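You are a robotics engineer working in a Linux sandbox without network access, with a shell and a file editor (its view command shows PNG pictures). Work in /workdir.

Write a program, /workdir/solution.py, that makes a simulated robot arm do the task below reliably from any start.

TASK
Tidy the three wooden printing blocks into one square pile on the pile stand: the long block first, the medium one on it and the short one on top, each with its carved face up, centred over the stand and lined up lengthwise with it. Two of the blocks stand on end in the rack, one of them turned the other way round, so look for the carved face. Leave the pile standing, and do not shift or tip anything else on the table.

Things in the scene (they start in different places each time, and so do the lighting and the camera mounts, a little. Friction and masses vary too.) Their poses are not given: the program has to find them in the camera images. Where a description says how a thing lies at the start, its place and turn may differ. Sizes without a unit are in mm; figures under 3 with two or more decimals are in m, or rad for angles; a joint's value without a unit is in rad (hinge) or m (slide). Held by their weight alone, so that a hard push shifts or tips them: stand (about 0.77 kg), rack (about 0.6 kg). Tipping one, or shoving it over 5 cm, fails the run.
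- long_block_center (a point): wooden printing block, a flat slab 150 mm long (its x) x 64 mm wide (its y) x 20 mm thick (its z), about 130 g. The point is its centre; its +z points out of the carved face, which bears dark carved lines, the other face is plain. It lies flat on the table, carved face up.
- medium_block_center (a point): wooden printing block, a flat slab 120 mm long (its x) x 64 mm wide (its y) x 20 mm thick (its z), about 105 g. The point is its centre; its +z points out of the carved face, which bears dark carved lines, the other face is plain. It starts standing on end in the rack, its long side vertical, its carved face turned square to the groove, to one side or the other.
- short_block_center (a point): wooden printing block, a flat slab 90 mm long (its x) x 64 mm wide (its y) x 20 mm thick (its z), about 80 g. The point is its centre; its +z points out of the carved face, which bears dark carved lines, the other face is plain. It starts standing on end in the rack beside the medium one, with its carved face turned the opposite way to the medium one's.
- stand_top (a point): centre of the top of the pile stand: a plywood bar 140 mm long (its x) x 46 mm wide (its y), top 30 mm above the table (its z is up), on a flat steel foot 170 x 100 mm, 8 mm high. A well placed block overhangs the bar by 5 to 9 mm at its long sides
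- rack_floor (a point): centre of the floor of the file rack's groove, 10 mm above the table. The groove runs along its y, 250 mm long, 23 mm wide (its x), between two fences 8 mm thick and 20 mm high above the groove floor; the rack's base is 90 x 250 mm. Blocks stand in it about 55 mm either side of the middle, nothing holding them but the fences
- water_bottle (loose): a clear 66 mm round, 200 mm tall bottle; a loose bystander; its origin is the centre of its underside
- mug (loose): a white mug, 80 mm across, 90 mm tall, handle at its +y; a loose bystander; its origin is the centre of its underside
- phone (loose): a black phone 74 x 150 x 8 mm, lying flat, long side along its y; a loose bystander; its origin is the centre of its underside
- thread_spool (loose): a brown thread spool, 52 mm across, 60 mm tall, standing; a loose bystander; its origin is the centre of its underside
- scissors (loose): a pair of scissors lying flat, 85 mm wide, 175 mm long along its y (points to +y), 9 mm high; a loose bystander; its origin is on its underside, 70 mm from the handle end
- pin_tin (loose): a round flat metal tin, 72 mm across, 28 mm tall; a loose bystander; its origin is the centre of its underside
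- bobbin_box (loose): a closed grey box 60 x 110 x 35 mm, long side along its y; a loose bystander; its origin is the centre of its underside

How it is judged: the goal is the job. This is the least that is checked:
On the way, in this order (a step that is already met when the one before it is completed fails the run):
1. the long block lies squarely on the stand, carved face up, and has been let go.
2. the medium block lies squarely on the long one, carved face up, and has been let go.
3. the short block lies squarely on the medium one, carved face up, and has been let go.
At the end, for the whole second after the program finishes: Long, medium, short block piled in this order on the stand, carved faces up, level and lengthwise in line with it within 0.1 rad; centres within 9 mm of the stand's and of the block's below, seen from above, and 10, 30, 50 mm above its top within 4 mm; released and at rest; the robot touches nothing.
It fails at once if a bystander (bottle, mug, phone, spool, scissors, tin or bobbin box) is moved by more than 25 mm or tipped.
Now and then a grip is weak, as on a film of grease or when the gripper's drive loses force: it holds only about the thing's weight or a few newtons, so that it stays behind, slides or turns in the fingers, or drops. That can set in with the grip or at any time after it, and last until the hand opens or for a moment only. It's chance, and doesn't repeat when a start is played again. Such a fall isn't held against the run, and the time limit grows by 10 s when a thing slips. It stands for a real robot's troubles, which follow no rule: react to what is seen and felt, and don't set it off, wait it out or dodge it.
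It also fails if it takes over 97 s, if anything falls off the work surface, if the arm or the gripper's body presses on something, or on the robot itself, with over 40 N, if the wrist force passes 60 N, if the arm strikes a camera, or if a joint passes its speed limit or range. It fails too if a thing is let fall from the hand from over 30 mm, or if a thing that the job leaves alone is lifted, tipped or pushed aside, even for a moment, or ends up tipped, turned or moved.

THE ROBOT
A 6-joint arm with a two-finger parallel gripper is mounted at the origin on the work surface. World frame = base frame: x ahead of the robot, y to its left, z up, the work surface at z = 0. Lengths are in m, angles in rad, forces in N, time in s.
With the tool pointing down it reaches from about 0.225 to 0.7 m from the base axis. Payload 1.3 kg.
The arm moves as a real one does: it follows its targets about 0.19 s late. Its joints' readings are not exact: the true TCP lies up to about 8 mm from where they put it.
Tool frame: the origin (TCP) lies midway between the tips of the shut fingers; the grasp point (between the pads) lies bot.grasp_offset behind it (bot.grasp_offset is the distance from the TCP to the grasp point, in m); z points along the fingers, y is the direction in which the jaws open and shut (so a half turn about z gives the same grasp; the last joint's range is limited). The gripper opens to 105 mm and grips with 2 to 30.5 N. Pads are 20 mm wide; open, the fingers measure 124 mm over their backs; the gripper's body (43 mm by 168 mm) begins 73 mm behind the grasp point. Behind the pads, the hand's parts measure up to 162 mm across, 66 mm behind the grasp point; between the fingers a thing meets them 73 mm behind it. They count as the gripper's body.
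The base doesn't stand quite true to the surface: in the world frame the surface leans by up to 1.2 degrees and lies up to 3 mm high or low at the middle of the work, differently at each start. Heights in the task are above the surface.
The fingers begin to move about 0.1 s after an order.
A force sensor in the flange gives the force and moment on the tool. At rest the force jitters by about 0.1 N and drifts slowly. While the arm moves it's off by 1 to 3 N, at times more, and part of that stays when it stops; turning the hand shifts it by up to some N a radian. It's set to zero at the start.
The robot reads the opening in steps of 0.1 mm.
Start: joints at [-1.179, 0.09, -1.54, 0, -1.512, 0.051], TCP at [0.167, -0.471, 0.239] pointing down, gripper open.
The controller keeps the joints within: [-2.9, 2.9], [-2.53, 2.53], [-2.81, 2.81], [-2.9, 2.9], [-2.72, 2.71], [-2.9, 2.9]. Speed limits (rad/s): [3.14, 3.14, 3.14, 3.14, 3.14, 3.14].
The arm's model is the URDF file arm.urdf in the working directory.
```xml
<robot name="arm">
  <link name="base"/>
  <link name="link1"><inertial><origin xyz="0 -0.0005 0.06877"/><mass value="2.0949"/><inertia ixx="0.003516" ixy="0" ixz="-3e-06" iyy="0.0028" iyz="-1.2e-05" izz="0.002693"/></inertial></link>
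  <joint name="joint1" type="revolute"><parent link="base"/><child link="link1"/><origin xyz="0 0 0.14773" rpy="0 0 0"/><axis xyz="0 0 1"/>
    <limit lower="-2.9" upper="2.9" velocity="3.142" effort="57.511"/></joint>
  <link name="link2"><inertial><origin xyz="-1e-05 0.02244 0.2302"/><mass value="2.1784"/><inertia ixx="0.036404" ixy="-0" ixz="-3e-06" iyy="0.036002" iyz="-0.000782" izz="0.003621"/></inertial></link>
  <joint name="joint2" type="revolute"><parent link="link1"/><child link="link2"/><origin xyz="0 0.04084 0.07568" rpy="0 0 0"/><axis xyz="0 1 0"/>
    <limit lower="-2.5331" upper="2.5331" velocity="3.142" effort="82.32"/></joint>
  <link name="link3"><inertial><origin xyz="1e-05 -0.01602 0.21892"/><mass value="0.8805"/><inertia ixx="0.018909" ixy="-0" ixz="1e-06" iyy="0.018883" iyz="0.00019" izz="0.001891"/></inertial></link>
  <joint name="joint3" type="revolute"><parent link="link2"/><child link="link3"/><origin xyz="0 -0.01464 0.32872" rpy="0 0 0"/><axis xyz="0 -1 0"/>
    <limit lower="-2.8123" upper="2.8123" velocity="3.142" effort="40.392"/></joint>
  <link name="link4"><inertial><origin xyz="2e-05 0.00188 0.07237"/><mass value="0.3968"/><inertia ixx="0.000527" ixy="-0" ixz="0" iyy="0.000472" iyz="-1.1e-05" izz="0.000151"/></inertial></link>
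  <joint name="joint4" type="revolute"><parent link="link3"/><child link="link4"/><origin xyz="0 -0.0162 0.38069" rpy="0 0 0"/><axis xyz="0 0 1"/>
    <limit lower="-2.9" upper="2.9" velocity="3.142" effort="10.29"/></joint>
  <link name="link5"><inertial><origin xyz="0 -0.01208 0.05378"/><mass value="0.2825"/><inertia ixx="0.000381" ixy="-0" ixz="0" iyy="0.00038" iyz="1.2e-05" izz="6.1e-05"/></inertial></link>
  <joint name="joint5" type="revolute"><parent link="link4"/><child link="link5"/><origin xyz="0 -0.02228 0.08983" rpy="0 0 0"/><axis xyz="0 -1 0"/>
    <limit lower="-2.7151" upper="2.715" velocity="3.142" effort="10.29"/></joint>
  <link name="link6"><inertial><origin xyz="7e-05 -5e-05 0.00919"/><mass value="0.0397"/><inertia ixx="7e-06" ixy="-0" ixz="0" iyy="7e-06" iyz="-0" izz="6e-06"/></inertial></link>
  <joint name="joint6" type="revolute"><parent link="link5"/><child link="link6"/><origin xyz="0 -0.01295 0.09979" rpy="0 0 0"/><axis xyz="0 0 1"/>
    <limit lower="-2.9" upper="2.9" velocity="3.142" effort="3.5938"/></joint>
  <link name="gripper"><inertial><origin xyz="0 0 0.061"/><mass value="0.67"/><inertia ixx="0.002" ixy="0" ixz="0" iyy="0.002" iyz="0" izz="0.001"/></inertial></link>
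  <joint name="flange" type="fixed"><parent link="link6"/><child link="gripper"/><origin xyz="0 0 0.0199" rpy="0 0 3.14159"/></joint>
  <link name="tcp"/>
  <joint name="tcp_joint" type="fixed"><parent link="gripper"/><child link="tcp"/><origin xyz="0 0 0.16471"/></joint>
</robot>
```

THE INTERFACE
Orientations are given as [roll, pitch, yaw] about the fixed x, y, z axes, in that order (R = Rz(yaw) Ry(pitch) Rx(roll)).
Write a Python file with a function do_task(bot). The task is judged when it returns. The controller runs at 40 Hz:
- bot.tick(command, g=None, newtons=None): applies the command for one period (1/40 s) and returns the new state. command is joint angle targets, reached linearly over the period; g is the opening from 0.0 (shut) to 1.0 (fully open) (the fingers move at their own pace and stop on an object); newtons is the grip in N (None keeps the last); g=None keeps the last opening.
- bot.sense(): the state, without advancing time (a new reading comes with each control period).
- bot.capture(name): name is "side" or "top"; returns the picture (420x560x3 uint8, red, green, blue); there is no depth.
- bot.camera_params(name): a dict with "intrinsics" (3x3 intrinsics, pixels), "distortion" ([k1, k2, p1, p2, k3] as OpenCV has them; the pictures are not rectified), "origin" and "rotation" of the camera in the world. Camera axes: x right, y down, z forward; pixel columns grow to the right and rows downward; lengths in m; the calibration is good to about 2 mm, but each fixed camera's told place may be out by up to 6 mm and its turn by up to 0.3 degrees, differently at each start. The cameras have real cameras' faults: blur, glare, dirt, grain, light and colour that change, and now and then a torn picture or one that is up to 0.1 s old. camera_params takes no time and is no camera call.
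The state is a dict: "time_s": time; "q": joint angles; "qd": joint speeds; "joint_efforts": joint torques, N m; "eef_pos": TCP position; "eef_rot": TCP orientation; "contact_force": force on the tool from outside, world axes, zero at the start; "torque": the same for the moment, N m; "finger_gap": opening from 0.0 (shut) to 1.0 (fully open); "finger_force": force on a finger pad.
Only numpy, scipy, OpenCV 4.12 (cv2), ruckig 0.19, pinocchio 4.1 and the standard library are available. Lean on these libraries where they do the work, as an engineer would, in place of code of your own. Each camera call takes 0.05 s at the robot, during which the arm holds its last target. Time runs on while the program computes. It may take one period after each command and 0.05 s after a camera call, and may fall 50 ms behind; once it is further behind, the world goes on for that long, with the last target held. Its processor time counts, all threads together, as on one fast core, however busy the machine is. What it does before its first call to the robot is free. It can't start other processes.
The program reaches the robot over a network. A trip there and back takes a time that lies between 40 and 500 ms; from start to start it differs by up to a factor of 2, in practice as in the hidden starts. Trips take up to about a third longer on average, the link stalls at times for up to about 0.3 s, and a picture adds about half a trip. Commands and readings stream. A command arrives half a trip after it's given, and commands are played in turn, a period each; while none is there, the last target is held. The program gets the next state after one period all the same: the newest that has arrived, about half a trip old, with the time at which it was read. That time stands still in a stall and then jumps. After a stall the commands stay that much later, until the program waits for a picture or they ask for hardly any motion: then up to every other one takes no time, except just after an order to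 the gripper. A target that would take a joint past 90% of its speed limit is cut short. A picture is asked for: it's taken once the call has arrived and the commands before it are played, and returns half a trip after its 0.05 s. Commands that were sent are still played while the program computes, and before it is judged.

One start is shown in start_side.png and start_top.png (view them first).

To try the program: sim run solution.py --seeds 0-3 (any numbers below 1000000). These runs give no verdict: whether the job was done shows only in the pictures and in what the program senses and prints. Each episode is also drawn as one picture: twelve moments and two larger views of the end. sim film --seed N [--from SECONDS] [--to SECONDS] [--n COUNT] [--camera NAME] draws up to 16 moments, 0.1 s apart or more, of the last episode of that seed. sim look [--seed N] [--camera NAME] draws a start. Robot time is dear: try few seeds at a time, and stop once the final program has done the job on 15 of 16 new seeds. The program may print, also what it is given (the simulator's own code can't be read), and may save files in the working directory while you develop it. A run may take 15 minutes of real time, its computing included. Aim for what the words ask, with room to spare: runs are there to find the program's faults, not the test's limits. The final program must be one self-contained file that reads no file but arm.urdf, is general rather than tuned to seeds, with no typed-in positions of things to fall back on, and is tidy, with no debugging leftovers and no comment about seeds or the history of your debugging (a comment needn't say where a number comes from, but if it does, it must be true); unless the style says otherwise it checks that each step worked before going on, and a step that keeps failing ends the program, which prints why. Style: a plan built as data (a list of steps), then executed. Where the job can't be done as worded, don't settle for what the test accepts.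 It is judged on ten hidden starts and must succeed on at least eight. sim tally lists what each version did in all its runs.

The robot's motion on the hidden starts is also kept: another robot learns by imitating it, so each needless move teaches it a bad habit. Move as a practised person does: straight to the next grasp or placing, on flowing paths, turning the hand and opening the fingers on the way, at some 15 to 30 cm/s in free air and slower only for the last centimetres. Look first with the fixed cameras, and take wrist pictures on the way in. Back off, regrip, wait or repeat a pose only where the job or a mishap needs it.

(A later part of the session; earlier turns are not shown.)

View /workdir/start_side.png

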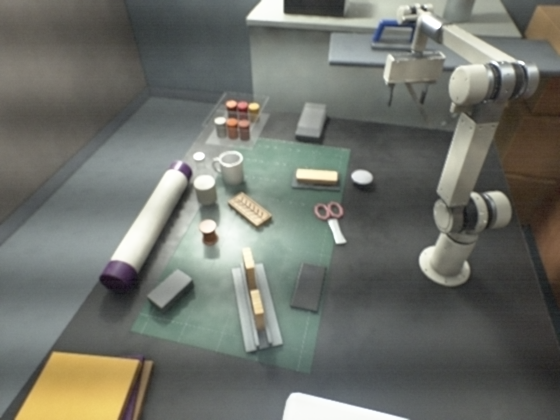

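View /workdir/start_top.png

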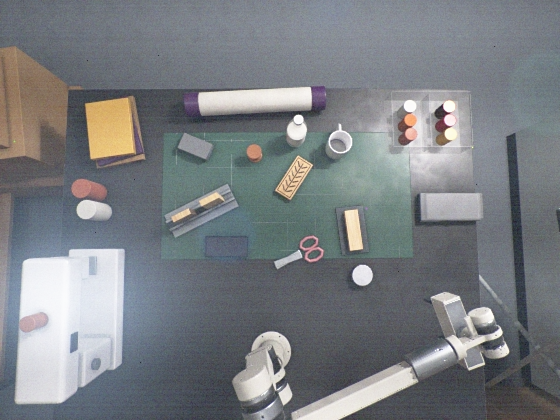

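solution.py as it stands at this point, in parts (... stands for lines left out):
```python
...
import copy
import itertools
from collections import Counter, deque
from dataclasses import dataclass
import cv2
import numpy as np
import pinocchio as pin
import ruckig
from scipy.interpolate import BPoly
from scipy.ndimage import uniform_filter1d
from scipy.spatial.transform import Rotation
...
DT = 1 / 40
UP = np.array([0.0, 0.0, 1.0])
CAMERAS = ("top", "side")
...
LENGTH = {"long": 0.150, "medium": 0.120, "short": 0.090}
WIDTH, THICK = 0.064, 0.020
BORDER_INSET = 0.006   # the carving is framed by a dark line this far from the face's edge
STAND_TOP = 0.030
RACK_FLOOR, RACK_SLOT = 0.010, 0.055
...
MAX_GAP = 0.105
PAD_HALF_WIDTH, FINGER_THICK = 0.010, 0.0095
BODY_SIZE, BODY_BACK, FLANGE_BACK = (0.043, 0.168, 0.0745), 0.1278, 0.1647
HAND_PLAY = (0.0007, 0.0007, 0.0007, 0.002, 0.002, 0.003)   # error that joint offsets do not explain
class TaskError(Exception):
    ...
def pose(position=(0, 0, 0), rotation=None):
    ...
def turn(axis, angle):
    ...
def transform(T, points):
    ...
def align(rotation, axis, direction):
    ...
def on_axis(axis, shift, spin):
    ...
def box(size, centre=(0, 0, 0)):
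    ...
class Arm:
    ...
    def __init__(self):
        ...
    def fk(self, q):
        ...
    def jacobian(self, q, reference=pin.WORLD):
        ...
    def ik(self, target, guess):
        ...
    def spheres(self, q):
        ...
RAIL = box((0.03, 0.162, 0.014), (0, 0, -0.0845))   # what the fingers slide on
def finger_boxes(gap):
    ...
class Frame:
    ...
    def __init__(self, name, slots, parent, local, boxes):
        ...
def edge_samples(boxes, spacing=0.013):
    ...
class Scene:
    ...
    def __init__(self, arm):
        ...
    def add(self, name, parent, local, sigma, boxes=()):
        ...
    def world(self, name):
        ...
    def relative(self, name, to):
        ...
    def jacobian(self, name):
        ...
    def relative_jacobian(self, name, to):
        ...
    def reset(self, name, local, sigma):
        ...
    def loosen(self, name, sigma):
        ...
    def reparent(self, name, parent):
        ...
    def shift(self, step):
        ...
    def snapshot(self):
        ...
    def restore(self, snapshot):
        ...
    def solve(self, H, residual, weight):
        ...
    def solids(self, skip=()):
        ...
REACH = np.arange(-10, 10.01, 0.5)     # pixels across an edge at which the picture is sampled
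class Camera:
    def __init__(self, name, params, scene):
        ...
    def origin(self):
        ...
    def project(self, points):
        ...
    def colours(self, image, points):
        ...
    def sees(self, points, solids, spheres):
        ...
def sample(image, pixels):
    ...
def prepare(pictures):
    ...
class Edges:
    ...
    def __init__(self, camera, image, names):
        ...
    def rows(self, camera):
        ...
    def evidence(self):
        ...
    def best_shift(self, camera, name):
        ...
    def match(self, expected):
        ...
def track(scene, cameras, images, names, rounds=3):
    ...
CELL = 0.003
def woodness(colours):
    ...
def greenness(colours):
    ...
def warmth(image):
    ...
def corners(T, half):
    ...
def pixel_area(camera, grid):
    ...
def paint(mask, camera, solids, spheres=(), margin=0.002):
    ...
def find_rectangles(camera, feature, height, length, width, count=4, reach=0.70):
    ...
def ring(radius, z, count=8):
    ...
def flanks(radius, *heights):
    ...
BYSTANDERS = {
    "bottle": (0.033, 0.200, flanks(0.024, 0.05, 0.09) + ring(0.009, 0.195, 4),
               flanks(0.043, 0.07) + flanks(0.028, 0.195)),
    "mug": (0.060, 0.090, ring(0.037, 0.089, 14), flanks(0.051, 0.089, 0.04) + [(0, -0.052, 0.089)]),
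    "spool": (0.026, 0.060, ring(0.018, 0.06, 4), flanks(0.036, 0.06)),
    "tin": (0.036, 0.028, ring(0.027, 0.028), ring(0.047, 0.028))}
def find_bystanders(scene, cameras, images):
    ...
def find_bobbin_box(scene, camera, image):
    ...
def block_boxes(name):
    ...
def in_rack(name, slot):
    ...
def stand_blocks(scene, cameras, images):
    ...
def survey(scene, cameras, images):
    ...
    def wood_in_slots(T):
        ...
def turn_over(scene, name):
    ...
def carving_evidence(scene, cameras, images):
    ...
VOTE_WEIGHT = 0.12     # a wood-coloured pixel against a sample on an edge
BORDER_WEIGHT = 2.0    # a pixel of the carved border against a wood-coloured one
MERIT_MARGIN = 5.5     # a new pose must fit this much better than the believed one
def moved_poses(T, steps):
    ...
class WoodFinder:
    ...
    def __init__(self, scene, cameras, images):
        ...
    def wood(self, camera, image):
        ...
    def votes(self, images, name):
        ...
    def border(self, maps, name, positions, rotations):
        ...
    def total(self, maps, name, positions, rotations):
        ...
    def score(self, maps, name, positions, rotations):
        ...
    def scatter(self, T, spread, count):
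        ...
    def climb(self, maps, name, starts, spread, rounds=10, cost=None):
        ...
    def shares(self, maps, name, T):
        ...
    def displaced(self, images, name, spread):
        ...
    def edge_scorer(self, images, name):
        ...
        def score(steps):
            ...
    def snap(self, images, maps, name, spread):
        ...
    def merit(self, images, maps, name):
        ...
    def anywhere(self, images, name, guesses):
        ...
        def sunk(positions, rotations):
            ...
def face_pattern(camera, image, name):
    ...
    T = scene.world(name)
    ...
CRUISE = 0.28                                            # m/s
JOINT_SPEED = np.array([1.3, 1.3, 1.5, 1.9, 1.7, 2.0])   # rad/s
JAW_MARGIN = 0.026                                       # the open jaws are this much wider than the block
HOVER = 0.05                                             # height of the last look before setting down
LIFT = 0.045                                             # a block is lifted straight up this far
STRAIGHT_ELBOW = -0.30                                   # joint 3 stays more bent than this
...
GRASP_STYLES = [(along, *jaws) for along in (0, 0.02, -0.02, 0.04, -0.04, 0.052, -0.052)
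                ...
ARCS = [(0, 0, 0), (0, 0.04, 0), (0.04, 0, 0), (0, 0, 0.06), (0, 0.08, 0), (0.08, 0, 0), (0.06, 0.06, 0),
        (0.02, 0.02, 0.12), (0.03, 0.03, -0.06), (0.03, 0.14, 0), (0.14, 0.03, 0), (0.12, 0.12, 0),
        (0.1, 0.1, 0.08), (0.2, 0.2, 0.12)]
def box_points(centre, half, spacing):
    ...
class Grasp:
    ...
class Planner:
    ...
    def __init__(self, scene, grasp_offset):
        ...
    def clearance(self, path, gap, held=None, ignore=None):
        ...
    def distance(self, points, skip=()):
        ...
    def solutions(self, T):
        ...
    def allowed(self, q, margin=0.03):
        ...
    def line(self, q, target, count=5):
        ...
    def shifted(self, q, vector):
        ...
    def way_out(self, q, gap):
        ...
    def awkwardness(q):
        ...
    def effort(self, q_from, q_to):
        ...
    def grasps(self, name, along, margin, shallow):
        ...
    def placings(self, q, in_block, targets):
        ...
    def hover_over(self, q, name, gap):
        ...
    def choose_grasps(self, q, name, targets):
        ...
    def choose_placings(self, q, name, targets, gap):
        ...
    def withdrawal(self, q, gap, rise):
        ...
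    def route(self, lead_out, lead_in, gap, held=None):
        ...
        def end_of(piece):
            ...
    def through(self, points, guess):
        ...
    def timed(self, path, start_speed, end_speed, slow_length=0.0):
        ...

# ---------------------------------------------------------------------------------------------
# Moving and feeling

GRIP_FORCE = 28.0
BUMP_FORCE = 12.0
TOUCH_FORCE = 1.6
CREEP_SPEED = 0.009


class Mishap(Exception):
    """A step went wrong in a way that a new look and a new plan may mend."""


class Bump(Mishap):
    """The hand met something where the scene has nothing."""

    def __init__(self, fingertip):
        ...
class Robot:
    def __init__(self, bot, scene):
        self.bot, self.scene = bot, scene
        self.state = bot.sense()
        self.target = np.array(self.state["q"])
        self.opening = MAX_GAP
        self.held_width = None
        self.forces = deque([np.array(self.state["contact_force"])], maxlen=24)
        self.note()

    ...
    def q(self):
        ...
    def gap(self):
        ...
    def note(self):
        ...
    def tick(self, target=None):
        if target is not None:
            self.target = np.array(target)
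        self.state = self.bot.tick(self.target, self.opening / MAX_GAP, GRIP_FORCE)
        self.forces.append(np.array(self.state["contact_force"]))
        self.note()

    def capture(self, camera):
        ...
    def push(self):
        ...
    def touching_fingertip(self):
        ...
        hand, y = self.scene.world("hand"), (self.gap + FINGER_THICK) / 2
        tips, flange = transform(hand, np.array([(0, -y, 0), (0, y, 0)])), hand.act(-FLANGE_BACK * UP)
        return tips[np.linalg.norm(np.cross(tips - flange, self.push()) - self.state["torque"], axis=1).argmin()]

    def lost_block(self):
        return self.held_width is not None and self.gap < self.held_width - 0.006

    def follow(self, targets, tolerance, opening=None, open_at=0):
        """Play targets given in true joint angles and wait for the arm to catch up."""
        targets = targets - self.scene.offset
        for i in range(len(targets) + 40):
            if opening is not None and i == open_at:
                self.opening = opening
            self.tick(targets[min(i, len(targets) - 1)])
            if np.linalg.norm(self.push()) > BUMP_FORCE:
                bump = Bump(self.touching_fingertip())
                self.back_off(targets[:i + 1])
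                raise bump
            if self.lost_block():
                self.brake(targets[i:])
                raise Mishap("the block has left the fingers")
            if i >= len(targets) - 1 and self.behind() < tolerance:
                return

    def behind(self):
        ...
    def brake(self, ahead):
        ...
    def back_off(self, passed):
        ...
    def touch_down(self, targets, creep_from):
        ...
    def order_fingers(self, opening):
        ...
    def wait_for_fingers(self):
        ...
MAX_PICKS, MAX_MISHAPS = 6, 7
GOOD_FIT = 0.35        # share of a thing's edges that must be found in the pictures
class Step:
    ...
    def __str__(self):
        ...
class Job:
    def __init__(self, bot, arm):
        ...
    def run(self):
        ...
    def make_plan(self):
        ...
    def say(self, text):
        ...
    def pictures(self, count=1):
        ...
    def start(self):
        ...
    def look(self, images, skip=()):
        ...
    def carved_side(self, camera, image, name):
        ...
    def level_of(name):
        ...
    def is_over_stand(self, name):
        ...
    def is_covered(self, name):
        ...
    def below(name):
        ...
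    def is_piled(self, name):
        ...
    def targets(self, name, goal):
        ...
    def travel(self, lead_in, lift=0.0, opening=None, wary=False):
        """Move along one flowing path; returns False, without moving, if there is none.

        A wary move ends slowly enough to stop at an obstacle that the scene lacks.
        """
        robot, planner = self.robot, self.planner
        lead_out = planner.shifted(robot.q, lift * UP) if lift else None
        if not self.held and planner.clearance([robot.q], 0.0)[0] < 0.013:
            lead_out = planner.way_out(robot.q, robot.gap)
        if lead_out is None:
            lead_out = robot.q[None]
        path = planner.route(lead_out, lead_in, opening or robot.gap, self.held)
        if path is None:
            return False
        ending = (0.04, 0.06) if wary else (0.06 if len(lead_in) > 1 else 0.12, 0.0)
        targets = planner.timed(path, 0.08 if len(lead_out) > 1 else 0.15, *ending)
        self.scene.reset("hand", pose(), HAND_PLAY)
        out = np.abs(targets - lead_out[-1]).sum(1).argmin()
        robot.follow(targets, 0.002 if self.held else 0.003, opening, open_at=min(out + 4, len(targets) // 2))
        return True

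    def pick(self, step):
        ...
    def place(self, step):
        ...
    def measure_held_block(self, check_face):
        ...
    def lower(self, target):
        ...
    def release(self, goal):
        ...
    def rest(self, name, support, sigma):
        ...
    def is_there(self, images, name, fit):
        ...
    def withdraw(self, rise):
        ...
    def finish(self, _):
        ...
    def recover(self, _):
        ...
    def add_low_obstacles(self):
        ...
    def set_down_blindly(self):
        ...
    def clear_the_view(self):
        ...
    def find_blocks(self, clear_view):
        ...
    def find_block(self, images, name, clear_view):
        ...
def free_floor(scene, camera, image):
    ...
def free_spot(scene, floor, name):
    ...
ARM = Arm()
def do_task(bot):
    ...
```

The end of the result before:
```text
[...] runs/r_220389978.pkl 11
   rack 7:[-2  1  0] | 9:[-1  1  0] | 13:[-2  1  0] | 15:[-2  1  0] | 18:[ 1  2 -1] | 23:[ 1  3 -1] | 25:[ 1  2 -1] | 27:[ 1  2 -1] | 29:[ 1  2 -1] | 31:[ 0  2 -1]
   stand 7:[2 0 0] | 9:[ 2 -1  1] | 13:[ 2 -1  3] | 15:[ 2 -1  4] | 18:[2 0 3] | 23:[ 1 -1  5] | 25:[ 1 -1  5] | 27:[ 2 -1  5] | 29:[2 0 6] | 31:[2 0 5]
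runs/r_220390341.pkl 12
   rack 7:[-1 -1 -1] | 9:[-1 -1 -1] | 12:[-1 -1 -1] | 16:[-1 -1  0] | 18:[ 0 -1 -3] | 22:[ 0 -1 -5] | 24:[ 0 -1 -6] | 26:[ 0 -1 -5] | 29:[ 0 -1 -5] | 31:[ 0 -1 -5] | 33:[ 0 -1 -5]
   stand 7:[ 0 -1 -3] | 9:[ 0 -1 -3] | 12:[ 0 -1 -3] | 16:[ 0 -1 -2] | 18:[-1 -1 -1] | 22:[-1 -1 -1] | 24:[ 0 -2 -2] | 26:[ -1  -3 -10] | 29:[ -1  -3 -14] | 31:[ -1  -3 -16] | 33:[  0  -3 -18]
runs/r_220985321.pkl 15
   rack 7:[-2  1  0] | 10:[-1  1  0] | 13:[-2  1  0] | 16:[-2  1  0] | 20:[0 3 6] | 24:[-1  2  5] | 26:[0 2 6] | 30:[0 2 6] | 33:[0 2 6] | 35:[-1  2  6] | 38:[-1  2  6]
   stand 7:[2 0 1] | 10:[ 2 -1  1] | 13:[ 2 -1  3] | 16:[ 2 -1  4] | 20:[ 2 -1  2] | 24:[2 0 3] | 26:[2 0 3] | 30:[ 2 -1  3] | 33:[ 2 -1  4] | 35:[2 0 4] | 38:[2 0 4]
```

```bash
cd /workdir; export OMP_NUM_THREADS=1; cat > t_lift.py <<'E'
import pickle,glob,os,sys
exec(open('solution.py').read())
np.set_printoptions(precision=1,suppress=True,linewidth=200)
def reg(d,sc,cam,name,k0,k1):
    # image shift of a thing's patch between two looks, in mm at the thing
    out=[]
    a,b=[np.mean([s[0] for s in k['shots']],0).astype(np.float32).mean(2) for k in(k0,k1)]
    for y in(-0.11,0.11):
        p=cam.project(sc.world(name).act(np.array([0,y,0.02]))).astype(int);h=13
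        A,B=[x[p[1]-h:p[1]+h,p[0]-h:p[0]+h] for x in(a,b)]
        try:
            c,W=cv2.findTransformECC(A,B,np.eye(2,3,dtype=np.float32),cv2.MOTION_TRANSLATION);out.append((W[:,2]*3.35).round(1))
        except Exception:out.append(None)
    return out
for rid in sys.argv[2:]:
    d=pickle.load(open(glob.glob('runs/*%s*'%rid)[0],'rb'));K=d['kept']
    sc=Scene(ARM);cams=[Camera(n,d['cam'][n],sc) for n in CAMERAS];sc.q=K[0]['state']['q']
    survey(sc,cams,{n:prepare(s) for n,s in zip(CAMERAS,zip(*K[0]['shots']))})
    print(rid,'rack ends moved (mm, image u,v): after medium',reg(d,sc,cams[0],'rack',K[0],K[6]),'end',reg(d,sc,cams[0],'rack',K[0],K[-1]))
    if sys.argv[1]=='v':
      for name,k in(('medium',K[4]),('short',K[7])):
        F={n:pin.SE3(T) for n,(p,T) in k['frames'].items()};rack=F['table']*F['rack'];blk=rack*F[name]
        h0=ARM.fk(np.array(k['state']['q'])+k['offset']);rel=h0.actInv(blk);foot=np.array([-LENGTH[name]/2*np.sign(blk.rotation[2,0]),0,0])
        f0=rack.actInv(blk.act(foot));print(' ',name,f0*1e3)
        for i,(c,g,s) in enumerate(d['log']):
            if k['t']-.3<s['time_s']<k['t']+2.2 and i%2==0:
                P=lambda q:(rack.actInv((ARM.fk(np.array(q)+k['offset'])*rel).act(foot))-f0)*1e3
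                if P(s['q'])[2]<32:print('   %.2f'%s['time_s'],'cmd',P(c),'act',P(s['q']),'F',rack.rotation.T@s['contact_force'],round(s['finger_gap']*105,1))
E
python t_lift.py n 220188013 220188132 220188585 220192883 220226178 220231016 219031117; python t_lift.py v 220188585 220231016
```

```text
220188013 rack ends moved (mm, image u,v): after medium [array([-0.1,  2.2], dtype=float32), array([1.5, 4.6], dtype=float32)] end [array([-0.8, -0.2], dtype=float32), array([1.3, 4. ], dtype=float32)]
220188132 rack ends moved (mm, image u,v): after medium [array([0. , 0.8], dtype=float32), array([-0.8,  1.2], dtype=float32)] end [array([-1.4, -0.6], dtype=float32), array([-0.9,  1.1], dtype=float32)]
220188585 rack ends moved (mm, image u,v): after medium [array([1.5, 0.2], dtype=float32), array([0.7, 1.2], dtype=float32)] end [array([1.7, 0. ], dtype=float32), array([0.2, 0.3], dtype=float32)]
220192883 rack ends moved (mm, image u,v): after medium [array([-0.1, -0.6], dtype=float32), array([0.6, 0.5], dtype=float32)] end [array([-2.9, -5.8], dtype=float32), array([0.4, 0.6], dtype=float32)]
220226178 rack ends moved (mm, image u,v): after medium [array([0.6, 1.4], dtype=float32), array([1.6, 3.1], dtype=float32)] end [array([ 0.5, -1.4], dtype=float32), array([1.6, 3.1], dtype=float32)]
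220231016 rack ends moved (mm, image u,v): after medium [array([0.4, 0.9], dtype=float32), array([1.2, 3.5], dtype=float32)] end [array([-1.1,  1.7], dtype=float32), array([1.4, 3.4], dtype=float32)]
219031117 rack ends moved (mm, image u,v): after medium [array([0.3, 0.6], dtype=float32), array([1. , 6.1], dtype=float32)] end [array([0.4, 0.2], dtype=float32), array([0.7, 6.8], dtype=float32)]
220188585 rack ends moved (mm, image u,v): after medium [array([1.5, 0.2], dtype=float32), array([0.7, 1.2], dtype=float32)] end [array([1.7, 0. ], dtype=float32), array([0.2, 0.3], dtype=float32)]
  medium [  0.6 -52.8  10. ]
   13.08 cmd [ 0.5 -0.2 -0.9] act [-0.6 -0.1  1.1] F [-2.2 -0.5 -0.1] 89.9
   13.43 cmd [ 0.5 -0.2 -0.9] act [ 0.  -0.1 -0. ] F [-2.5 -0.2 -0.1] 63.8
   13.64 cmd [ 0.5 -0.2 -0.8] act [ 0.  -0.1  0. ] F [-2.6 -0.5 -0.1] 63.8
   13.69 cmd [ 0.5 -0.2 -0.1] act [ 0.  -0.1  0. ] F [-2.5 -0.3  1.1] 63.8
   13.75 cmd [ 0.5 -0.2  2.1] act [ 0.  -0.1  0. ] F [-2.4 -0.3  0.8] 63.8
   13.80 cmd [ 0.4 -0.2  6.1] act [ 0.  -0.1  0. ] F [-2.6 -0.6  0.7] 63.8
   13.85 cmd [ 0.4 -0.1 11.8] act [ 0.  -0.1 -0. ] F [-2.6 -0.6  0.8] 63.8
   13.90 cmd [ 0.3 -0.1 19. ] act [ 0.1 -0.1 -0. ] F [-3.3 -0.5 -0.2] 63.8
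   13.95 cmd [ 0.3 -0.1 27.8] act [ 1.3 -0.1  0.2] F [-2.8 -0.8 -2.2] 63.8
   13.99 cmd [ 0.3  0.1 37.8] act [ 2.4 -0.   0.8] F [-4.3 -0.4 -2.2] 63.8
   14.05 cmd [ 1.3  1.4 46.4] act [4.5 0.1 3.8] F [-3.4  0.6 -3. ] 63.8
   14.10 cmd [ 4.3  5.5 52.3] act [4.9 0.2 9.4] F [-2.6  0.5 -2.2] 63.8
   14.15 cmd [ 9.4 12.7 56.4] act [ 4.3  0.2 17.4] F [-1.6  0.1 -3.1] 63.8
   14.19 cmd [15.9 22.1 59.3] act [ 3.2  0.2 24.9] F [-2.1 -1.  -1.8] 63.8
  short [ 0.8 58.1 10. ]
   23.48 cmd [-0.3 -0.1 -0.2] act [-0.1 -0.  -0. ] F [-0.3 -1.   0.4] 63.8
   23.53 cmd [-0.3 -0.1 -0.2] act [-0.2 -0.   0. ] F [ 0.2 -0.3  0.4] 63.8
   23.58 cmd [-0.4 -0.1  0.2] act [-0.2 -0.  -0. ] F [ 0.3 -0.4  0.7] 63.8
   23.63 cmd [-0.4 -0.1  1.6] act [-0.3 -0.1  0. ] F [ 0.4 -0.4  1. ] 63.8
   23.68 cmd [-0.4 -0.1  4.6] act [-0.4 -0.   0. ] F [ 0.2 -0.2  0.8] 63.8
   23.73 cmd [-0.5 -0.1  9.5] act [-0.3 -0.  -0. ] F [ 0.2 -0.2  0.7] 63.8
   23.78 cmd [-0.5 -0.1 15.9] act [-0.4 -0.3  0. ] F [-0.1 -0.   1.2] 63.8
   23.83 cmd [-0.6 -0.1 23.9] act [-0.2 -0.7  0. ] F [-0.1 -0.3  1. ] 63.8
   23.88 cmd [-0.7 -0.2 33.7] act [ 0.  -1.   1.4] F [ 0.2 -0.2 -1.4] 63.8
   23.93 cmd [-0.3  0.5 43.3] act [-0.9 -1.6  5.8] F [-0.1 -0.  -0.6] 63.8
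   23.98 cmd [ 1.4  2.6 51.2] act [-1.4 -2.  10.3] F [-0.1  0.4 -1.5] 63.8
   24.03 cmd [ 5.7  7.4 56.8] act [-1.5 -2.4 17.7] F [ 0.1 -0.4 -1.3] 63.8
   24.08 cmd [12.2 14.6 61.4] act [-1.7 -2.3 25.7] F [ 0.5 -1.  -1.2] 63.8
220231016 rack ends moved (mm, image u,v): after medium [array([0.4, 0.9], dtype=float32), array([1.2, 3.5], dtype=float32)] end [array([-1.1,  1.7], dtype=float32), array([1.4, 3.4], dtype=float32)]
  medium [-0.6 60.4 10. ]
   13.69 cmd [ 0.3  0.2 -0.4] act [-0.  0. -0.] F [-2.2 -0.5  0.1] 63.8
   13.74 cmd [ 0.3  0.2 -0.4] act [-0.  0.  0.] F [-2.6 -0.6 -0. ] 63.8
   13.79 cmd [ 0.3  0.2 -0.1] act [ 0.  0. -0.] F [-2.5 -0.4  0. ] 63.8
   13.84 cmd [0.3 0.2 1.3] act [-0.  0.  0.] F [-2.4 -0.5 -0. ] 63.8
   13.89 cmd [0.3 0.2 4.4] act [-0.  0.  0.] F [-2.2 -0.6  0.3] 63.8
   13.94 cmd [0.2 0.1 9.2] act [0. 0. 0.] F [-2.4 -0.5  0.1] 63.8
   13.99 cmd [ 0.2  0.1 15.7] act [-0.  0. -0.] F [-2.2 -0.6 -0.1] 63.8
   14.04 cmd [ 0.1  0.1 23.7] act [ 0.5 -0.1  0. ] F [-2.5 -0.7 -1. ] 63.8
   14.09 cmd [ 0.   0.1 33.4] act [ 1.9 -0.5  0.2] F [-4.1 -0.6 -2.3] 63.8
   14.14 cmd [ 0.4  0.4 42.9] act [ 3.4 -0.8  1.4] F [-3.9 -0.1 -3.4] 63.8
   14.19 cmd [ 2.5  2.  50.4] act [ 4.4 -1.   5.1] F [-3.  -0.7 -3.2] 63.8
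   14.24 cmd [ 7.5  6.  55.3] act [ 4.2 -1.1 12. ] F [-2.4 -0.6 -3.1] 63.8
   14.29 cmd [15.1 12.2 59. ] act [ 3.3 -0.8 21.2] F [-3.1 -0.8 -3.1] 63.8
   14.34 cmd [23.8 19.5 61.6] act [ 2.4 -0.8 30.8] F [-3.7 -2.  -2.1] 63.8
  short [  0.5 -54.8  10.1]
   22.99 cmd [-0.  -0.1 -0.4] act [1.  0.1 1.5] F [ 0.1 -0.8  0.2] 89.9
   23.32 cmd [-0.  -0.1 -0.4] act [-0.1 -0.   0. ] F [ 0.5 -0.5  0.3] 63.8
   23.38 cmd [-0.  -0.1 -0.3] act [-0.1 -0.  -0. ] F [ 0.1 -0.7  0.4] 63.8
   23.43 cmd [-0.  -0.1  0.4] act [-0.2 -0.  -0. ] F [ 0.3 -0.9  0.6] 63.8
   23.48 cmd [-0.1 -0.1  2.6] act [-0.2 -0.   0. ] F [ 0.4 -0.6  0.7] 63.8
   23.52 cmd [-0.1 -0.1  6.6] act [-0.2 -0.   0. ] F [ 0.3 -0.6  0.4] 63.8
   23.57 cmd [-0.1 -0.1 12.3] act [-0.2 -0.   0. ] F [ 0.5 -0.6 -0.1] 63.8
   23.62 cmd [-0.2 -0.1 19.5] act [-0.1 -0.  -0. ] F [-0.3 -0.7 -0.1] 63.8
   23.68 cmd [-0.2 -0.2 28.3] act [ 0.6 -0.   0.1] F [-0.5 -0.7 -0.2] 63.8
   23.73 cmd [-0.2 -0.1 38.3] act [ 1.7 -0.2  1.1] F [-0.6 -0.7 -2.3] 63.8
   23.77 cmd [ 0.9  1.2 47. ] act [ 2.  -0.2  4.9] F [-0.7 -1.  -2.5] 63.8
   23.82 cmd [ 4.2  5.2 53.3] act [ 1.9 -0.3 11.2] F [-0.8 -1.2 -1.6] 63.8
   23.88 cmd [10.1 12.4 57.9] act [ 1.5 -0.4 19.4] F [-1.  -0.6 -1.9] 63.8
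   23.93 cmd [17.7 21.6 61.6] act [ 0.9 -0.6 28.4] F [ 0.2 -1.2 -0. ] 63.8
```

```bash
cd /workdir; export OMP_NUM_THREADS=1; cat > t_lag.py <<'E'
import pickle,glob,os,sys
import numpy as np
np.set_printoptions(precision=1,suppress=True,linewidth=200)
from scipy.optimize import least_squares
D=[pickle.load(open(glob.glob('runs/*%s*'%r)[0],'rb')) for r in '220188013 220188132 220188585 220192883 220226178 220231016'.split()]
d=D[5];k=d['kept'][4];L=[l for l in d['log'] if k['t']+.3<l[2]['time_s']<k['t']+1.2];c0=L[0][0];q0=np.array(L[0][2]['q'])
print((q0-c0)*1e3)
for c,g,s in L:print('%.3f'%s['time_s'],(c-c0)*1e3,(s['q']-q0)*1e3,np.array(s['joint_efforts']))
E
python t_lag.py
```

```text
[  0.4  12.1 -15.6  -0.   28.3   1. ]
13.992 [0. 0. 0. 0. 0. 0.] [0. 0. 0. 0. 0. 0.] [ -0.4 -13.5   6.5  -0.8  -0.5   0.2]
14.017 [ 0.  -2.7  4.2  0.  -6.8 -0.2] [-0.   0.  -0.   0.  -0.2 -0. ] [ -0.4 -14.7   7.2  -0.8  -0.8   0.2]
14.042 [  0.   -5.5   8.9   0.  -14.4  -0.5] [ 0.   0.  -0.1 -0.  -1.5 -0. ] [ -0.4 -16.4   8.2  -0.7  -0.8   0.1]
14.067 [  0.   -8.6  14.2   0.  -22.8  -0.8] [ 0.   0.1 -0.2 -0.  -3.7 -0. ] [ -0.5 -18.4   9.3  -0.8  -0.7   0.1]
14.092 [  0.  -11.8  20.4   0.  -32.1  -1.1] [ 0.   0.  -0.1  0.  -5.8  0.1] [ -0.5 -20.8  10.6  -0.8  -1.3   0.1]
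14.117 [ -0.5 -15.4  25.7   0.8 -40.7  -2.3] [ 0.1  0.1  0.5  0.  -8.7  0. ] [ -0.5 -23.8  10.9  -0.7  -1.4   0. ]
14.142 [ -2.3 -19.5  29.7   3.1 -48.3  -5.4] [  0.   -0.    1.7   0.  -12.9   0. ] [ -0.5 -25.5  11.5  -0.8  -1.2   0. ]
14.167 [ -5.9 -24.3  31.7   7.9 -54.5 -11.1] [  0.   -0.7   3.6   0.  -17.9   0. ] [ -0.6 -26.3  11.9  -0.7  -1.1  -0. ]
14.192 [-12.2 -30.1  31.1  16.  -59.  -20.8] [ -0.   -2.1   6.2   0.  -23.3  -0. ] [ -0.6 -26.4  12.1  -0.8  -1.   -0. ]
14.217 [-22.3 -37.3  27.   28.8 -61.5 -36. ] [  0.   -4.1   9.8   0.  -29.2   0. ] [ -0.8 -26.1  11.9  -0.7  -1.1  -0.1]
14.242 [-35.8 -45.6  20.5  45.7 -63.3 -56. ] [  0.   -6.8  14.1   0.  -36.   -0. ] [ -1.4 -25.8  11.6  -0.7  -0.8  -0.2]
14.267 [-52.2 -54.8  12.1  65.8 -64.5 -79.8] [ -0.  -10.   18.9  -0.  -42.9  -0.8] [ -2.2 -25.3  11.2  -0.3  -0.7  -0.2]
14.292 [ -70.8  -64.6    2.    88.1  -65.  -106.4] [ -0.3 -13.7  23.7   0.4 -49.6  -2.6] [ -3.4 -25.1  10.4  -0.   -0.8  -0.1]
14.317 [ -90.8  -74.6   -9.4  111.7  -64.9 -134.5] [ -1.2 -18.   28.2   2.6 -56.   -5.5] [ -4.5 -24.8   9.7  -0.   -0.7  -0.1]
14.342 [-111.   -84.3  -21.2  135.   -64.2 -162.5] [ -3.3 -22.8  31.9   6.5 -62.  -10.3] [ -5.7 -24.6   9.   -0.1  -0.9  -0.2]
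14.367 [-131.3  -93.7  -33.3  157.9  -63.2 -190.2] [ -6.8 -28.4  34.3  12.5 -67.4 -17.3] [ -6.9 -24.3   8.4  -0.1  -0.8  -0.2]
14.392 [-151.6 -102.7  -45.6  180.4  -61.8 -217.6] [-12.1 -34.5  35.1  20.5 -72.1 -26.8] [ -7.5 -23.9   8.   -0.1  -0.8  -0.2]
14.417 [-172.  -111.4  -58.   202.6  -60.3 -244.7] [-19.5 -41.   34.7  30.8 -76.4 -39. ] [ -7.7 -24.5   5.4  -0.1  -0.7  -0.2]
14.442 [-192.4 -119.9  -70.4  224.4  -58.5 -271.7] [-29.  -48.1  33.7  43.1 -79.7 -53.8] [ -7.7 -24.5   4.2  -0.1  -0.8  -0.2]
14.467 [-212.8 -128.1  -82.9  245.9  -56.6 -298.4] [-40.5 -55.7  30.6  57.4 -82.2 -70.8] [ -7.2 -23.4   3.7  -0.   -0.8  -0.2]
14.492 [-233.2 -136.1  -95.4  267.2  -54.5 -324.9] [-53.9 -63.9  25.7  73.2 -84.2 -90. ] [ -6.6 -23.    4.    0.   -0.8  -0.2]
14.517 [-253.7 -143.8 -107.9  288.2  -52.3 -351.3] [ -68.8  -72.2   19.    90.5  -85.7 -110.8] [ -5.9 -22.7   4.1   0.   -0.8  -0.2]
14.542 [-274.2 -151.2 -120.4  308.9  -50.1 -377.6] [ -85.1  -80.8   11.   108.7  -86.7 -132.9] [ -5.2 -22.5   4.6   0.2  -0.8  -0.2]
14.567 [-294.7 -158.4 -132.8  329.4  -47.7 -403.7] [-102.3  -89.3    1.7  127.7  -87.1 -156. ] [ -4.6 -22.4   4.9   0.3  -0.9  -0.2]
14.592 [-315.3 -165.4 -145.1  349.8  -45.3 -429.8] [-120.4  -97.9   -8.3  147.3  -87.1 -179.9] [ -4.2 -22.5   5.2   0.3  -0.7  -0.2]
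14.617 [-335.8 -172.1 -157.4  369.9  -42.9 -455.7] [-139.  -106.3  -19.   167.3  -87.2 -204.5] [ -3.8 -22.4   5.3   0.3  -0.4  -0.2]
14.642 [-356.4 -178.5 -169.6  389.8  -40.4 -481.5] [-158.2 -114.7  -30.1  187.6  -87.1 -229.5] [ -3.5 -22.3   5.4   0.3   0.   -0.2]
14.667 [-377.  -184.8 -181.8  409.6  -37.8 -507.3] [-177.7 -122.9  -41.5  208.1  -87.  -254.8] [ -3.2 -22.2   5.6   0.4   0.2  -0.3]
14.692 [-397.6 -190.8 -193.8  429.2  -35.3 -532.9] [-197.4 -131.   -53.2  228.7  -86.  -280.3] [ -3.1 -22.1   5.8   0.5   0.2  -0.2]
14.717 [-418.3 -196.5 -205.8  448.6  -32.7 -558.5] [-217.4 -138.9  -65.1  249.2  -84.4 -306. ] [ -3.  -22.    5.8   0.4   0.3  -0.2]
14.742 [-438.9 -202.  -217.6  467.9  -30.1 -584. ] [-237.5 -146.6  -77.1  269.7  -82.7 -331.7] [ -3.  -21.8   5.9   0.4   0.2  -0.2]
14.767 [-459.5 -207.3 -229.4  487.   -27.5 -609.4] [-257.7 -154.1  -89.2  290.2  -80.9 -357.6] [ -2.8 -21.7   5.9   0.6   0.2  -0.1]
14.792 [-480.1 -212.3 -241.1  506.   -24.8 -634.8] [-278.  -161.4 -101.2  310.5  -78.9 -383.4] [ -2.8 -21.5   5.8   0.6   0.2  -0.2]
14.817 [-500.7 -217.1 -252.6  524.9  -22.1 -660.1] [-298.4 -168.5 -113.3  330.8  -76.8 -409.2] [ -2.8 -21.5   5.8   0.5   0.1  -0.2]
14.842 [-521.3 -221.8 -264.   543.7  -19.5 -685.3] [-318.9 -175.4 -125.4  350.8  -74.6 -435. ] [ -2.8 -21.4   6.    0.6   0.2  -0.2]
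```

```bash
cd /workdir; export OMP_NUM_THREADS=1; cat > t_fit.py <<'E'
import pickle,glob,os,sys
exec(open('solution.py').read())
np.set_printoptions(precision=3,suppress=True,linewidth=200)
from scipy.optimize import least_squares
R='220188013 220188132 220188585 220192883 220226178 220231016 220383663 220390341 220389978'.split()
W=[];h=0.005;ts=np.arange(-1.6,1.45,h)
for r in R:
    d=pickle.load(open(glob.glob('runs/*%s*'%r)[0],'rb'))
    for name,i in(('medium',4),('short',7)):
        if i==7 and r=='220389978':continue
        k=d['kept'][i];L=[l for l in d['log'] if abs(l[2]['time_s']-k['t'])<2.5]
        t=np.array([l[2]['time_s'] for l in L])-k['t'];C=np.array([l[0] for l in L]);Q=np.array([l[2]['q'] for l in L])
        # commands are a period apart on either side of the pause for the pictures
        tc=t.copy();a=t>0.0;n=np.arange(len(t))
        tc[a]=n[a]*DT+np.median((t-n*DT)[a&(t<1.3)&(t>.5)]);tc[~a]=n[~a]*DT+np.median((t-n*DT)[~a&(t>-1.3)])
        W.append(dict(tc=tc,t=t,C=C,Q=Q,k=k,name=name))
def sim(C,q0,p):
    tf,tau,ki,f=p
    r=C[0]*0+q0;r2=r.copy();q=q0.copy();I=0*q;out=[]
    for c in C:
        r=r+(c-r)*h/tf;r2=r2+(r-r2)*h/tf;e=r2-q;I=I+ki*e*h;u=e+I
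        q=q+np.sign(u)*np.maximum(abs(u)-f,0)*h/tau;out.append(q)
    return np.array(out)
Qs=np.array([[np.interp(ts,w['t'],x) for x in w['Q'].T] for w in W]).transpose(2,0,1)
def cmds(dl):return np.array([[np.interp(ts-a,w['tc'],x) for x in w['C'].T] for w,a in zip(W,dl)]).transpose(2,0,1)
def unpack(x):return np.array([np.full(6,x[0]),x[1:7],x[7:13],x[13:19]*1e-3]),x[19:]
m=ts>0.0
wt=np.where(ts[m]<1.05,1,.3)[:,None,None]*np.array([.5,1,1,.3,.6,.1])
def res(x):
    p,dl=unpack(x);return ((sim(cmds(dl),Qs[0],p)-Qs)[m]*wt)[::5].ravel()*1e3
if __name__=='__main__':
    x0=np.r_[.06,[.03]*6,[3]*6,[3]*6,[.12]*len(W)]
    s=least_squares(res,x0,bounds=(np.r_[.006,[.006]*6,[0]*12,[-.1]*len(W)],np.inf),loss='soft_l1',f_scale=.3,x_scale=np.abs(x0),max_nfev=40)
    p,dl=unpack(s.x);print(p[:3],p[3]*1e3,dl,np.median(abs(s.fun)));pickle.dump(s.x,open('fit.pkl','wb'))
    S=sim(cmds(dl),Qs[0],p)
    for i,w in enumerate(W):
        k=w['k'];F={n:pin.SE3(T) for n,(pp,T) in k['frames'].items()};rack=F['table']*F['rack'];blk=rack*F[w['name']]
        rel=ARM.fk(np.array(k['state']['q'])+k['offset']).actInv(blk);foot=np.array([-LENGTH[w['name']]/2*np.sign(blk.rotation[2,0]),0,0])
        o=[]
        for X in(Qs,S):
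            P=np.array([rack.actInv((ARM.fk(q+k['offset'])*rel).act(foot)) for q in X[ts>0.1,i]]);P=(P-P[0])*1e3;P=P[:np.argmax(P[:,2]>20) or None];o+=[P[:,0].min().round(1),P[:,0].max().round(1)]
        print(w['name'],np.array(o),'off',((Qs-cmds(dl))[np.argmax(ts>.3),i]*1e3).round(1))
E
python t_fit.py
```

```text
[[  0.081   0.081   0.081   0.081   0.081   0.081]
 [  0.006   0.006   0.007   0.006   0.006   0.006]
 [  3.094   2.575   1.853 270.83   31.426 280.585]] [ 3.854  4.479  3.756 11.454  2.636 13.375] [0.098 0.091 0.132 0.134 0.1   0.102 0.132 0.131 0.107 0.106 0.099 0.1   0.123 0.124 0.098 0.1   0.132] 0.19154407957567676
medium [-0.   4.8  0.   5.1] off [ 0.   1.1 -0.1  0.3  1.9 -0.1]
short [-0.1  1.1 -0.1  1.4] off [  2.1   8.6   0.3 -16.7   1.2  20.1]
medium [-0.   3.1 -0.3  3.3] off [-0.1  0.5 -0.1  0.   1.4 -0.1]
short [-0.1  1.7 -0.   1.4] off [-0.3  5.1 -1.5 -8.1  5.6  8.9]
medium [-0.   4.9 -0.3  3.2] off [ 0.1 -1.3  0.5 -0.4 -0.1  0.2]
short [-1.3  0.3 -3.   0.8] off [  0.7   9.2   1.3  11.7   6.3 -12.2]
medium [-0.   2.6 -0.3  3. ] off [-0.   2.7 -1.4 -0.2  4.7 -0.3]
short [-0.1  2.2 -0.4  1.5] off [-0.   5.  -1.7 -3.   6.8  3.7]
medium [-0.   4.6  0.   4.7] off [ 0.2  3.5 -3.8 -0.2  8.   0. ]
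short [-0.2  1.1 -0.2  1.3] off [ 0.  11.8  0.8 -2.2 11.1  2.3]
medium [-0.   4.4  0.   4.5] off [ 0.3  2.5 -2.7 -0.   5.9  0.2]
short [-0.1  2.2 -0.3  1.6] off [-0.1  4.7 -1.6  0.6  7.  -0.4]
medium [-0.   2.7 -0.3  3. ] off [ 0.   2.7 -2.6 -0.2  6.   0. ]
short [-0.1  2.2 -0.1  1.8] off [ 0.   5.8 -1.8 -3.6  7.8  4.1]
medium [-0.   3.1 -0.3  3.3] off [-0.1  3.1 -2.  -0.3  6.  -0.1]
short [-0.2  1.9 -0.1  1.4] off [  1.5  10.7   0.2 -17.4   7.4  19.9]
medium [-0.   3.3 -0.3  3.1] off [ 0.  -0.3  0.6  0.2 -0.   0.1]
```

```bash
cd /workdir; export OMP_NUM_THREADS=1; cat > t_comp.py <<'E'
from t_fit import *
import t_fit
x=pickle.load(open('fit.pkl','rb'));p,dl=unpack(x)
T=np.arange(-1.6,2.4,h)
def run(lead,fade,v0,gain,fs=1.0):
    Cs=[]
    for w,a in zip(W,dl):
        tc,C=w['tc'],w['C'];i0=np.argmax(tc>0.0);hold=C[i0];i1=i0+np.argmax(np.abs(C[i0:]-hold).max(1)>1e-5)-1
        path=C[i1:];P=np.array([ARM.fk(q).translation for q in path]);seg=np.linalg.norm(np.diff(P,axis=0),axis=1);s=np.cumsum(seg)-seg/2
        tt=np.r_[0,np.cumsum(np.maximum(DT,seg/(v0+gain*s)))]
        n=np.arange(0,tt[-1],DT);new=np.column_stack([np.interp(n,tt,j) for j in path.T])
        P=np.array([ARM.fk(q).translation for q in new]);dist=np.linalg.norm(P-P[0],axis=1)
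        nxt=new[np.argmax(dist>0.02)]-hold
        Pb=np.array([ARM.fk(q).translation for q in C[:i0]]);prev=hold-C[np.nonzero(np.linalg.norm(Pb-ARM.fk(hold).translation,axis=1)>0.015)[0][-1]]
        L=np.array(lead)*1e-3*(np.tanh(nxt/0.006)-np.tanh(prev/0.006))/2
        new=new+L*(np.clip(n/0.05,0,1)*np.exp(-n/fade))[:,None]
        Cs.append([np.interp(T-a,np.r_[tc[:i1],tc[i1]+n],j) for j in np.vstack([C[:i1],new]).T])
    pp=p.copy();pp[3]*=fs
    S=sim(np.array(Cs).transpose(2,0,1),Qs[0],pp);o=[];tm=[]
    for i,w in enumerate(W):
        k=w['k'];F={n:pin.SE3(X) for n,(pp,X) in k['frames'].items()};rack=F['table']*F['rack'];blk=rack*F[w['name']]
        rel=ARM.fk(np.array(k['state']['q'])+k['offset']).actInv(blk);foot=np.array([-LENGTH[w['name']]/2*np.sign(blk.rotation[2,0]),0,0])
        P=np.array([rack.actInv((ARM.fk(q+k['offset'])*rel).act(foot)) for q in S[T>0.3,i][::3]]);P=(P-P[0])*1e3;e=np.argmax(P[:,2]>20);P=P[:e or None]
        o.append(P[np.abs(P[:,0]).argmax(),0]);tm.append(e*3*h)
    print(lead,fade,v0,gain,fs,'max %.1f mean %.1f t %.2f'%(np.abs(o).max(),np.abs(o).mean(),np.mean(tm)),np.round(o,1))
Z=[0]*6
run(Z,1,1,4);run(Z,1,.03,1);run(Z,1,.015,2)
for v0,g in((1,4),(.03,2)):
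  for lead in([7,9,7,0,0,0],[7,9,7,0,2,0],[7,12,9,0,0,0],[7,12,9,0,2,0],[7,9,5,0,0,0]):
    for fade in(.4,1.):run(lead,fade,v0,g)
E
python t_comp.py
```

```text
[0, 0, 0, 0, 0, 0] 1 1 4 1.0 max 5.0 mean 2.8 t 0.32 [ 5.   1.5  3.3  1.4  3.2 -3.   3.   1.6  4.7  1.3  4.4  1.8  3.1  1.8  3.4  1.5  3.1]
[0, 0, 0, 0, 0, 0] 1 0.03 1 1.0 max 4.3 mean 2.5 t 0.63 [ 4.3  1.4  2.9  1.3  2.8 -2.7  2.6  1.5  4.1  1.3  3.9  1.6  2.8  1.6  3.   1.4  2.7]
[0, 0, 0, 0, 0, 0] 1 0.015 2 1.0 max 4.1 mean 2.3 t 0.74 [ 4.1  1.3  2.8  1.3  2.7 -2.7  2.5  1.3  4.   1.2  3.7  1.5  2.6  1.6  2.9  1.3  2.6]
[7, 9, 7, 0, 0, 0] 0.4 1 4 1.0 max 1.9 mean 1.0 t 0.31 [ 1.9  0.6  1.   0.4 -0.7 -1.2  1.1  0.3  1.6 -1.2  1.7  0.4  1.1  0.5  1.2  0.7 -0.7]
[7, 9, 7, 0, 0, 0] 1.0 1 4 1.0 max 1.4 mean 0.7 t 0.30 [ 1.4  0.5 -0.5 -0.3 -0.8 -0.9  0.7 -0.2  1.  -1.1  1.1 -0.3  0.7 -0.4  0.7  0.3 -0.8]
[7, 9, 7, 0, 2, 0] 0.4 1 4 1.0 max 2.3 mean 1.2 t 0.31 [ 2.3  0.6  1.4  0.7  1.1 -1.   1.5  0.7  2.  -1.2  2.1  0.9  1.5  0.9  1.6  0.8  1. ]
[7, 9, 7, 0, 2, 0] 1.0 1 4 1.0 max 2.0 mean 1.0 t 0.30 [ 2.   0.5  1.   0.6  0.7 -0.6  1.2  0.5  1.5 -1.   1.7  0.7  1.2  0.7  1.3  0.5  0.6]
[7, 12, 9, 0, 0, 0] 0.4 1 4 1.0 max 1.1 mean 0.6 t 0.30 [ 1.1  0.4 -0.5 -0.5 -0.8 -1.   0.6 -0.4  0.7 -1.1  0.9 -0.3  0.5 -0.3  0.6  0.4 -0.9]
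[7, 12, 9, 0, 0, 0] 1.0 1 4 1.0 max 1.6 mean 0.9 t 0.29 [-1.  -0.7 -0.8 -0.7 -1.6 -0.9 -0.5 -0.7 -1.2 -0.9 -1.  -0.7 -0.8 -0.8 -0.6 -0.6 -1.5]
[7, 12, 9, 0, 2, 0] 0.4 1 4 1.0 max 1.6 mean 0.8 t 0.30 [ 1.6  0.4  0.8  0.4 -0.6 -0.7  1.   0.3  1.2 -1.1  1.4  0.5  1.1  0.5  1.1  0.5 -0.6]
[7, 12, 9, 0, 2, 0] 1.0 1 4 1.0 max 1.2 mean 0.7 t 0.29 [ 1.2 -0.7  0.5 -0.5 -1.1 -0.5  0.7 -0.3 -0.9 -0.9  1.  -0.3  0.8 -0.4  0.8 -0.4 -1. ]
[7, 9, 5, 0, 0, 0] 0.4 1 4 1.0 max 2.5 mean 1.3 t 0.31 [ 2.5  0.6  1.6  0.4  1.2 -1.8  1.7  0.4  2.1 -1.2  2.3  0.4  1.7  0.5  1.8  0.7  1.1]
[7, 9, 5, 0, 0, 0] 1.0 1 4 1.0 max 2.0 mean 1.0 t 0.30 [ 2.   0.5  1.1 -0.3 -0.8 -1.6  1.3 -0.2  1.5 -1.5  1.8 -0.3  1.3 -0.4  1.4  0.3 -0.8]
[7, 9, 7, 0, 0, 0] 0.4 0.03 2 1.0 max 1.7 mean 0.9 t 0.51 [ 1.7  0.6  0.9  0.4 -0.7 -1.1  1.   0.3  1.5 -1.2  1.5  0.4  1.   0.4  1.1  0.3 -0.7]
[7, 9, 7, 0, 0, 0] 1.0 0.03 2 1.0 max 1.2 mean 0.7 t 0.49 [ 1.2 -0.7 -0.4 -0.4 -1.  -0.8  0.6 -0.5  0.9 -1.1  0.9 -0.6  0.6 -0.6  0.6 -0.6 -0.9]
[7, 9, 7, 0, 2, 0] 0.4 0.03 2 1.0 max 2.1 mean 1.1 t 0.51 [ 2.1  0.6  1.2  0.6  0.9 -0.9  1.3  0.7  1.9 -1.2  1.9  0.8  1.4  0.9  1.5  0.6  0.9]
[7, 9, 7, 0, 2, 0] 1.0 0.03 2 1.0 max 1.8 mean 0.9 t 0.49 [ 1.8 -0.7  0.9  0.6 -0.6 -0.5  1.1  0.5  1.4 -1.   1.5  0.7  1.1  0.7  1.2  0.5 -0.5]
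[7, 12, 9, 0, 0, 0] 0.4 0.03 2 1.0 max 1.1 mean 0.6 t 0.51 [ 1.  -0.5 -0.5 -0.4 -0.8 -0.9  0.5 -0.3  0.6 -1.1  0.8 -0.3  0.5 -0.3  0.7 -0.4 -0.8]
[7, 12, 9, 0, 0, 0] 1.0 0.03 2 1.0 max 1.9 mean 1.2 t 0.47 [-1.5 -1.1 -1.1 -0.8 -1.9 -0.8 -0.7 -0.9 -1.6 -1.  -1.4 -1.  -1.1 -1.  -0.9 -1.  -1.8]
[7, 12, 9, 0, 2, 0] 0.4 0.03 2 1.0 max 1.4 mean 0.8 t 0.51 [ 1.4 -0.5  0.7  0.4 -0.6 -0.7  0.9  0.3  1.1 -1.1  1.3  0.5  1.   0.5  1.  -0.3 -0.7]
[7, 12, 9, 0, 2, 0] 1.0 0.03 2 1.0 max 1.4 mean 0.9 t 0.47 [-1.1 -1.1 -0.7 -0.6 -1.4  0.5  0.7 -0.5 -1.3 -0.9 -1.  -0.6  0.7 -0.7  0.7 -0.8 -1.3]
[7, 9, 5, 0, 0, 0] 0.4 0.03 2 1.0 max 2.2 mean 1.2 t 0.51 [ 2.2  0.6  1.4  0.4  1.1 -1.7  1.5  0.3  1.9 -1.4  2.1  0.4  1.5  0.4  1.7  0.3  1. ]
[7, 9, 5, 0, 0, 0] 1.0 0.03 2 1.0 max 1.6 mean 1.0 t 0.49 [ 1.6 -0.7  0.9 -0.4 -0.8 -1.4  1.1 -0.5  1.3 -1.6  1.6 -0.6  1.1 -0.7  1.2 -0.6 -0.8]
```

```bash
cd /workdir; export OMP_NUM_THREADS=1; cp solution.py sol_v15.py; python - <<'E'
s=open('solution.py').read()
def sub(a,b):
    global s
    assert s.count(a)==1,(s.count(a),a)
    s=s.replace(a,b)
sub('''CREEP_SPEED = 0.009
''','''CREEP_SPEED = 0.009
STICTION = np.array([0.007, 0.011, 0.008, 0, 0, 0])   # how far a joint's target moves before the joint reverses
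FULL_STROKE = 0.008                                   # a joint that moves this far is pressed fully that way
''')
sub('''        self.held_width = None
        self.forces''','''        self.held_width = None
        self.heading = np.zeros(6)     # the way each joint last moved, from -1 to 1
        self.forces''')
sub('''        if target is not None:
            self.target = np.array(target)
''','''        if target is not None:
            self.heading = np.clip(self.heading + (target - self.target) / FULL_STROKE, -1, 1)
            self.target = np.array(target)
''')
sub('''    def follow(self, targets''','''    def reversal_lead(self, stroke, count):
        """A fading addition to a move's targets that makes all joints set off together.

        The big joints stick for a moment when they reverse while the wrist moves on at once,
        which would swing a block against the rack's fence as it is lifted.
        """
        lead = STICTION * (np.clip(stroke / FULL_STROKE, -1, 1) - self.heading) / 2
        return np.interp(np.arange(count), (0, 2, min(40, count - 1)), (0, 1, 0))[:, None] * lead

    def follow(self, targets''')
sub('''        self.scene.reset("hand", pose(), HAND_PLAY)
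''','''        if lift:
            targets += robot.reversal_lead((lead_out[-1] - lead_out[0]) / 2, len(targets))
        self.scene.reset("hand", pose(), HAND_PLAY)
''')
open('solution.py','w').write(s)
t=open('t_comp.py').read()
t=t.replace("(np.tanh(nxt/0.006)-np.tanh(prev/0.006))","(np.clip(nxt/0.008,-1,1)-hd(C[:i0]))").replace("(np.clip(n/0.05,0,1)*np.exp(-n/fade))","np.interp(n,(0,.05,fade),(0,1,0))")
t=t[:t.index('Z=[0]')]+'''def hd(C):
    x=np.zeros(6)
    for d in np.diff(C,axis=0):x=np.clip(x+d/0.008,-1,1)
    return x
for fs in(.7,1,1.3):run([7,11,8,0,0,0],1,1,4,fs)
'''
open('t_comp2.py','w').write(t)
E
python t_comp2.py; cat solution.py src/z_dev.py hook.py > dev.py; sim run dev.py --seeds 9,34,35 | tee -a all.log | grep -vE "(pick|place) the .*\(pile|printed|drawn|finish"; sim tally | tail -2
```

```text
[7, 11, 8, 0, 0, 0] 1 1 4 0.7 max 2.1 mean 0.9 t 0.29 [-2.1 -0.8 -0.9 -0.4 -1.3  0.7 -0.9 -0.6 -1.5 -0.3 -0.7 -0.7 -1.1 -0.7 -0.8 -0.7 -1.1]
[7, 11, 8, 0, 0, 0] 1 1 4 1 max 1.2 mean 0.6 t 0.29 [-1.  -0.6 -0.3 -0.6 -0.6 -0.8  0.3 -0.5 -0.9 -1.2  0.8 -0.6 -0.5 -0.7  0.4 -0.5 -0.4]
[7, 11, 8, 0, 0, 0] 1 1 4 1.3 max 1.9 mean 1.0 t 0.30 [ 1.3  0.6  1.1 -0.7  1.  -1.3  1.  -0.2  1.2 -1.5  1.9 -0.3  1.1 -0.5  1.2  0.3  0.9]
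seed 9: ran (31.8 s, 2.12 s of it while the program computed)
  peaks (forces smoothed over 0.04 s; joint_speed as a share of its limit): {'wrist_N': 7.06, 'joint_speed': 0.38}
    [ 30.2 s] the pile is complete, centred within 3.5 mm and in line within 0.007 rad
    /workdir/runs/r_221496582.pkl
seed 34: ran (28.12 s, 1.82 s of it while the program computed)
  peaks (forces smoothed over 0.04 s; joint_speed as a share of its limit): {'wrist_N': 7.96, 'joint_speed': 0.55}
    [ 26.6 s] the pile is complete, centred within 3.1 mm and in line within 0.001 rad
    /workdir/runs/r_221489947.pkl
seed 35: ran (32.24 s, 1.72 s of it while the program computed)
  peaks (forces smoothed over 0.04 s; joint_speed as a share of its limit): {'wrist_N': 3.76, 'joint_speed': 0.35}
    [ 30.7 s] the pile is complete, centred within 1.1 mm and in line within 0.010 rad
    /workdir/runs/r_221494660.pkl
3 run
version 16, dev.py: 3 runs, on seeds 9,34-35; peak wrist force 8 N, highest fall 0 mm, largest shift of a thing to be left alone 0 mm
The program as it stands hasn't run.
```

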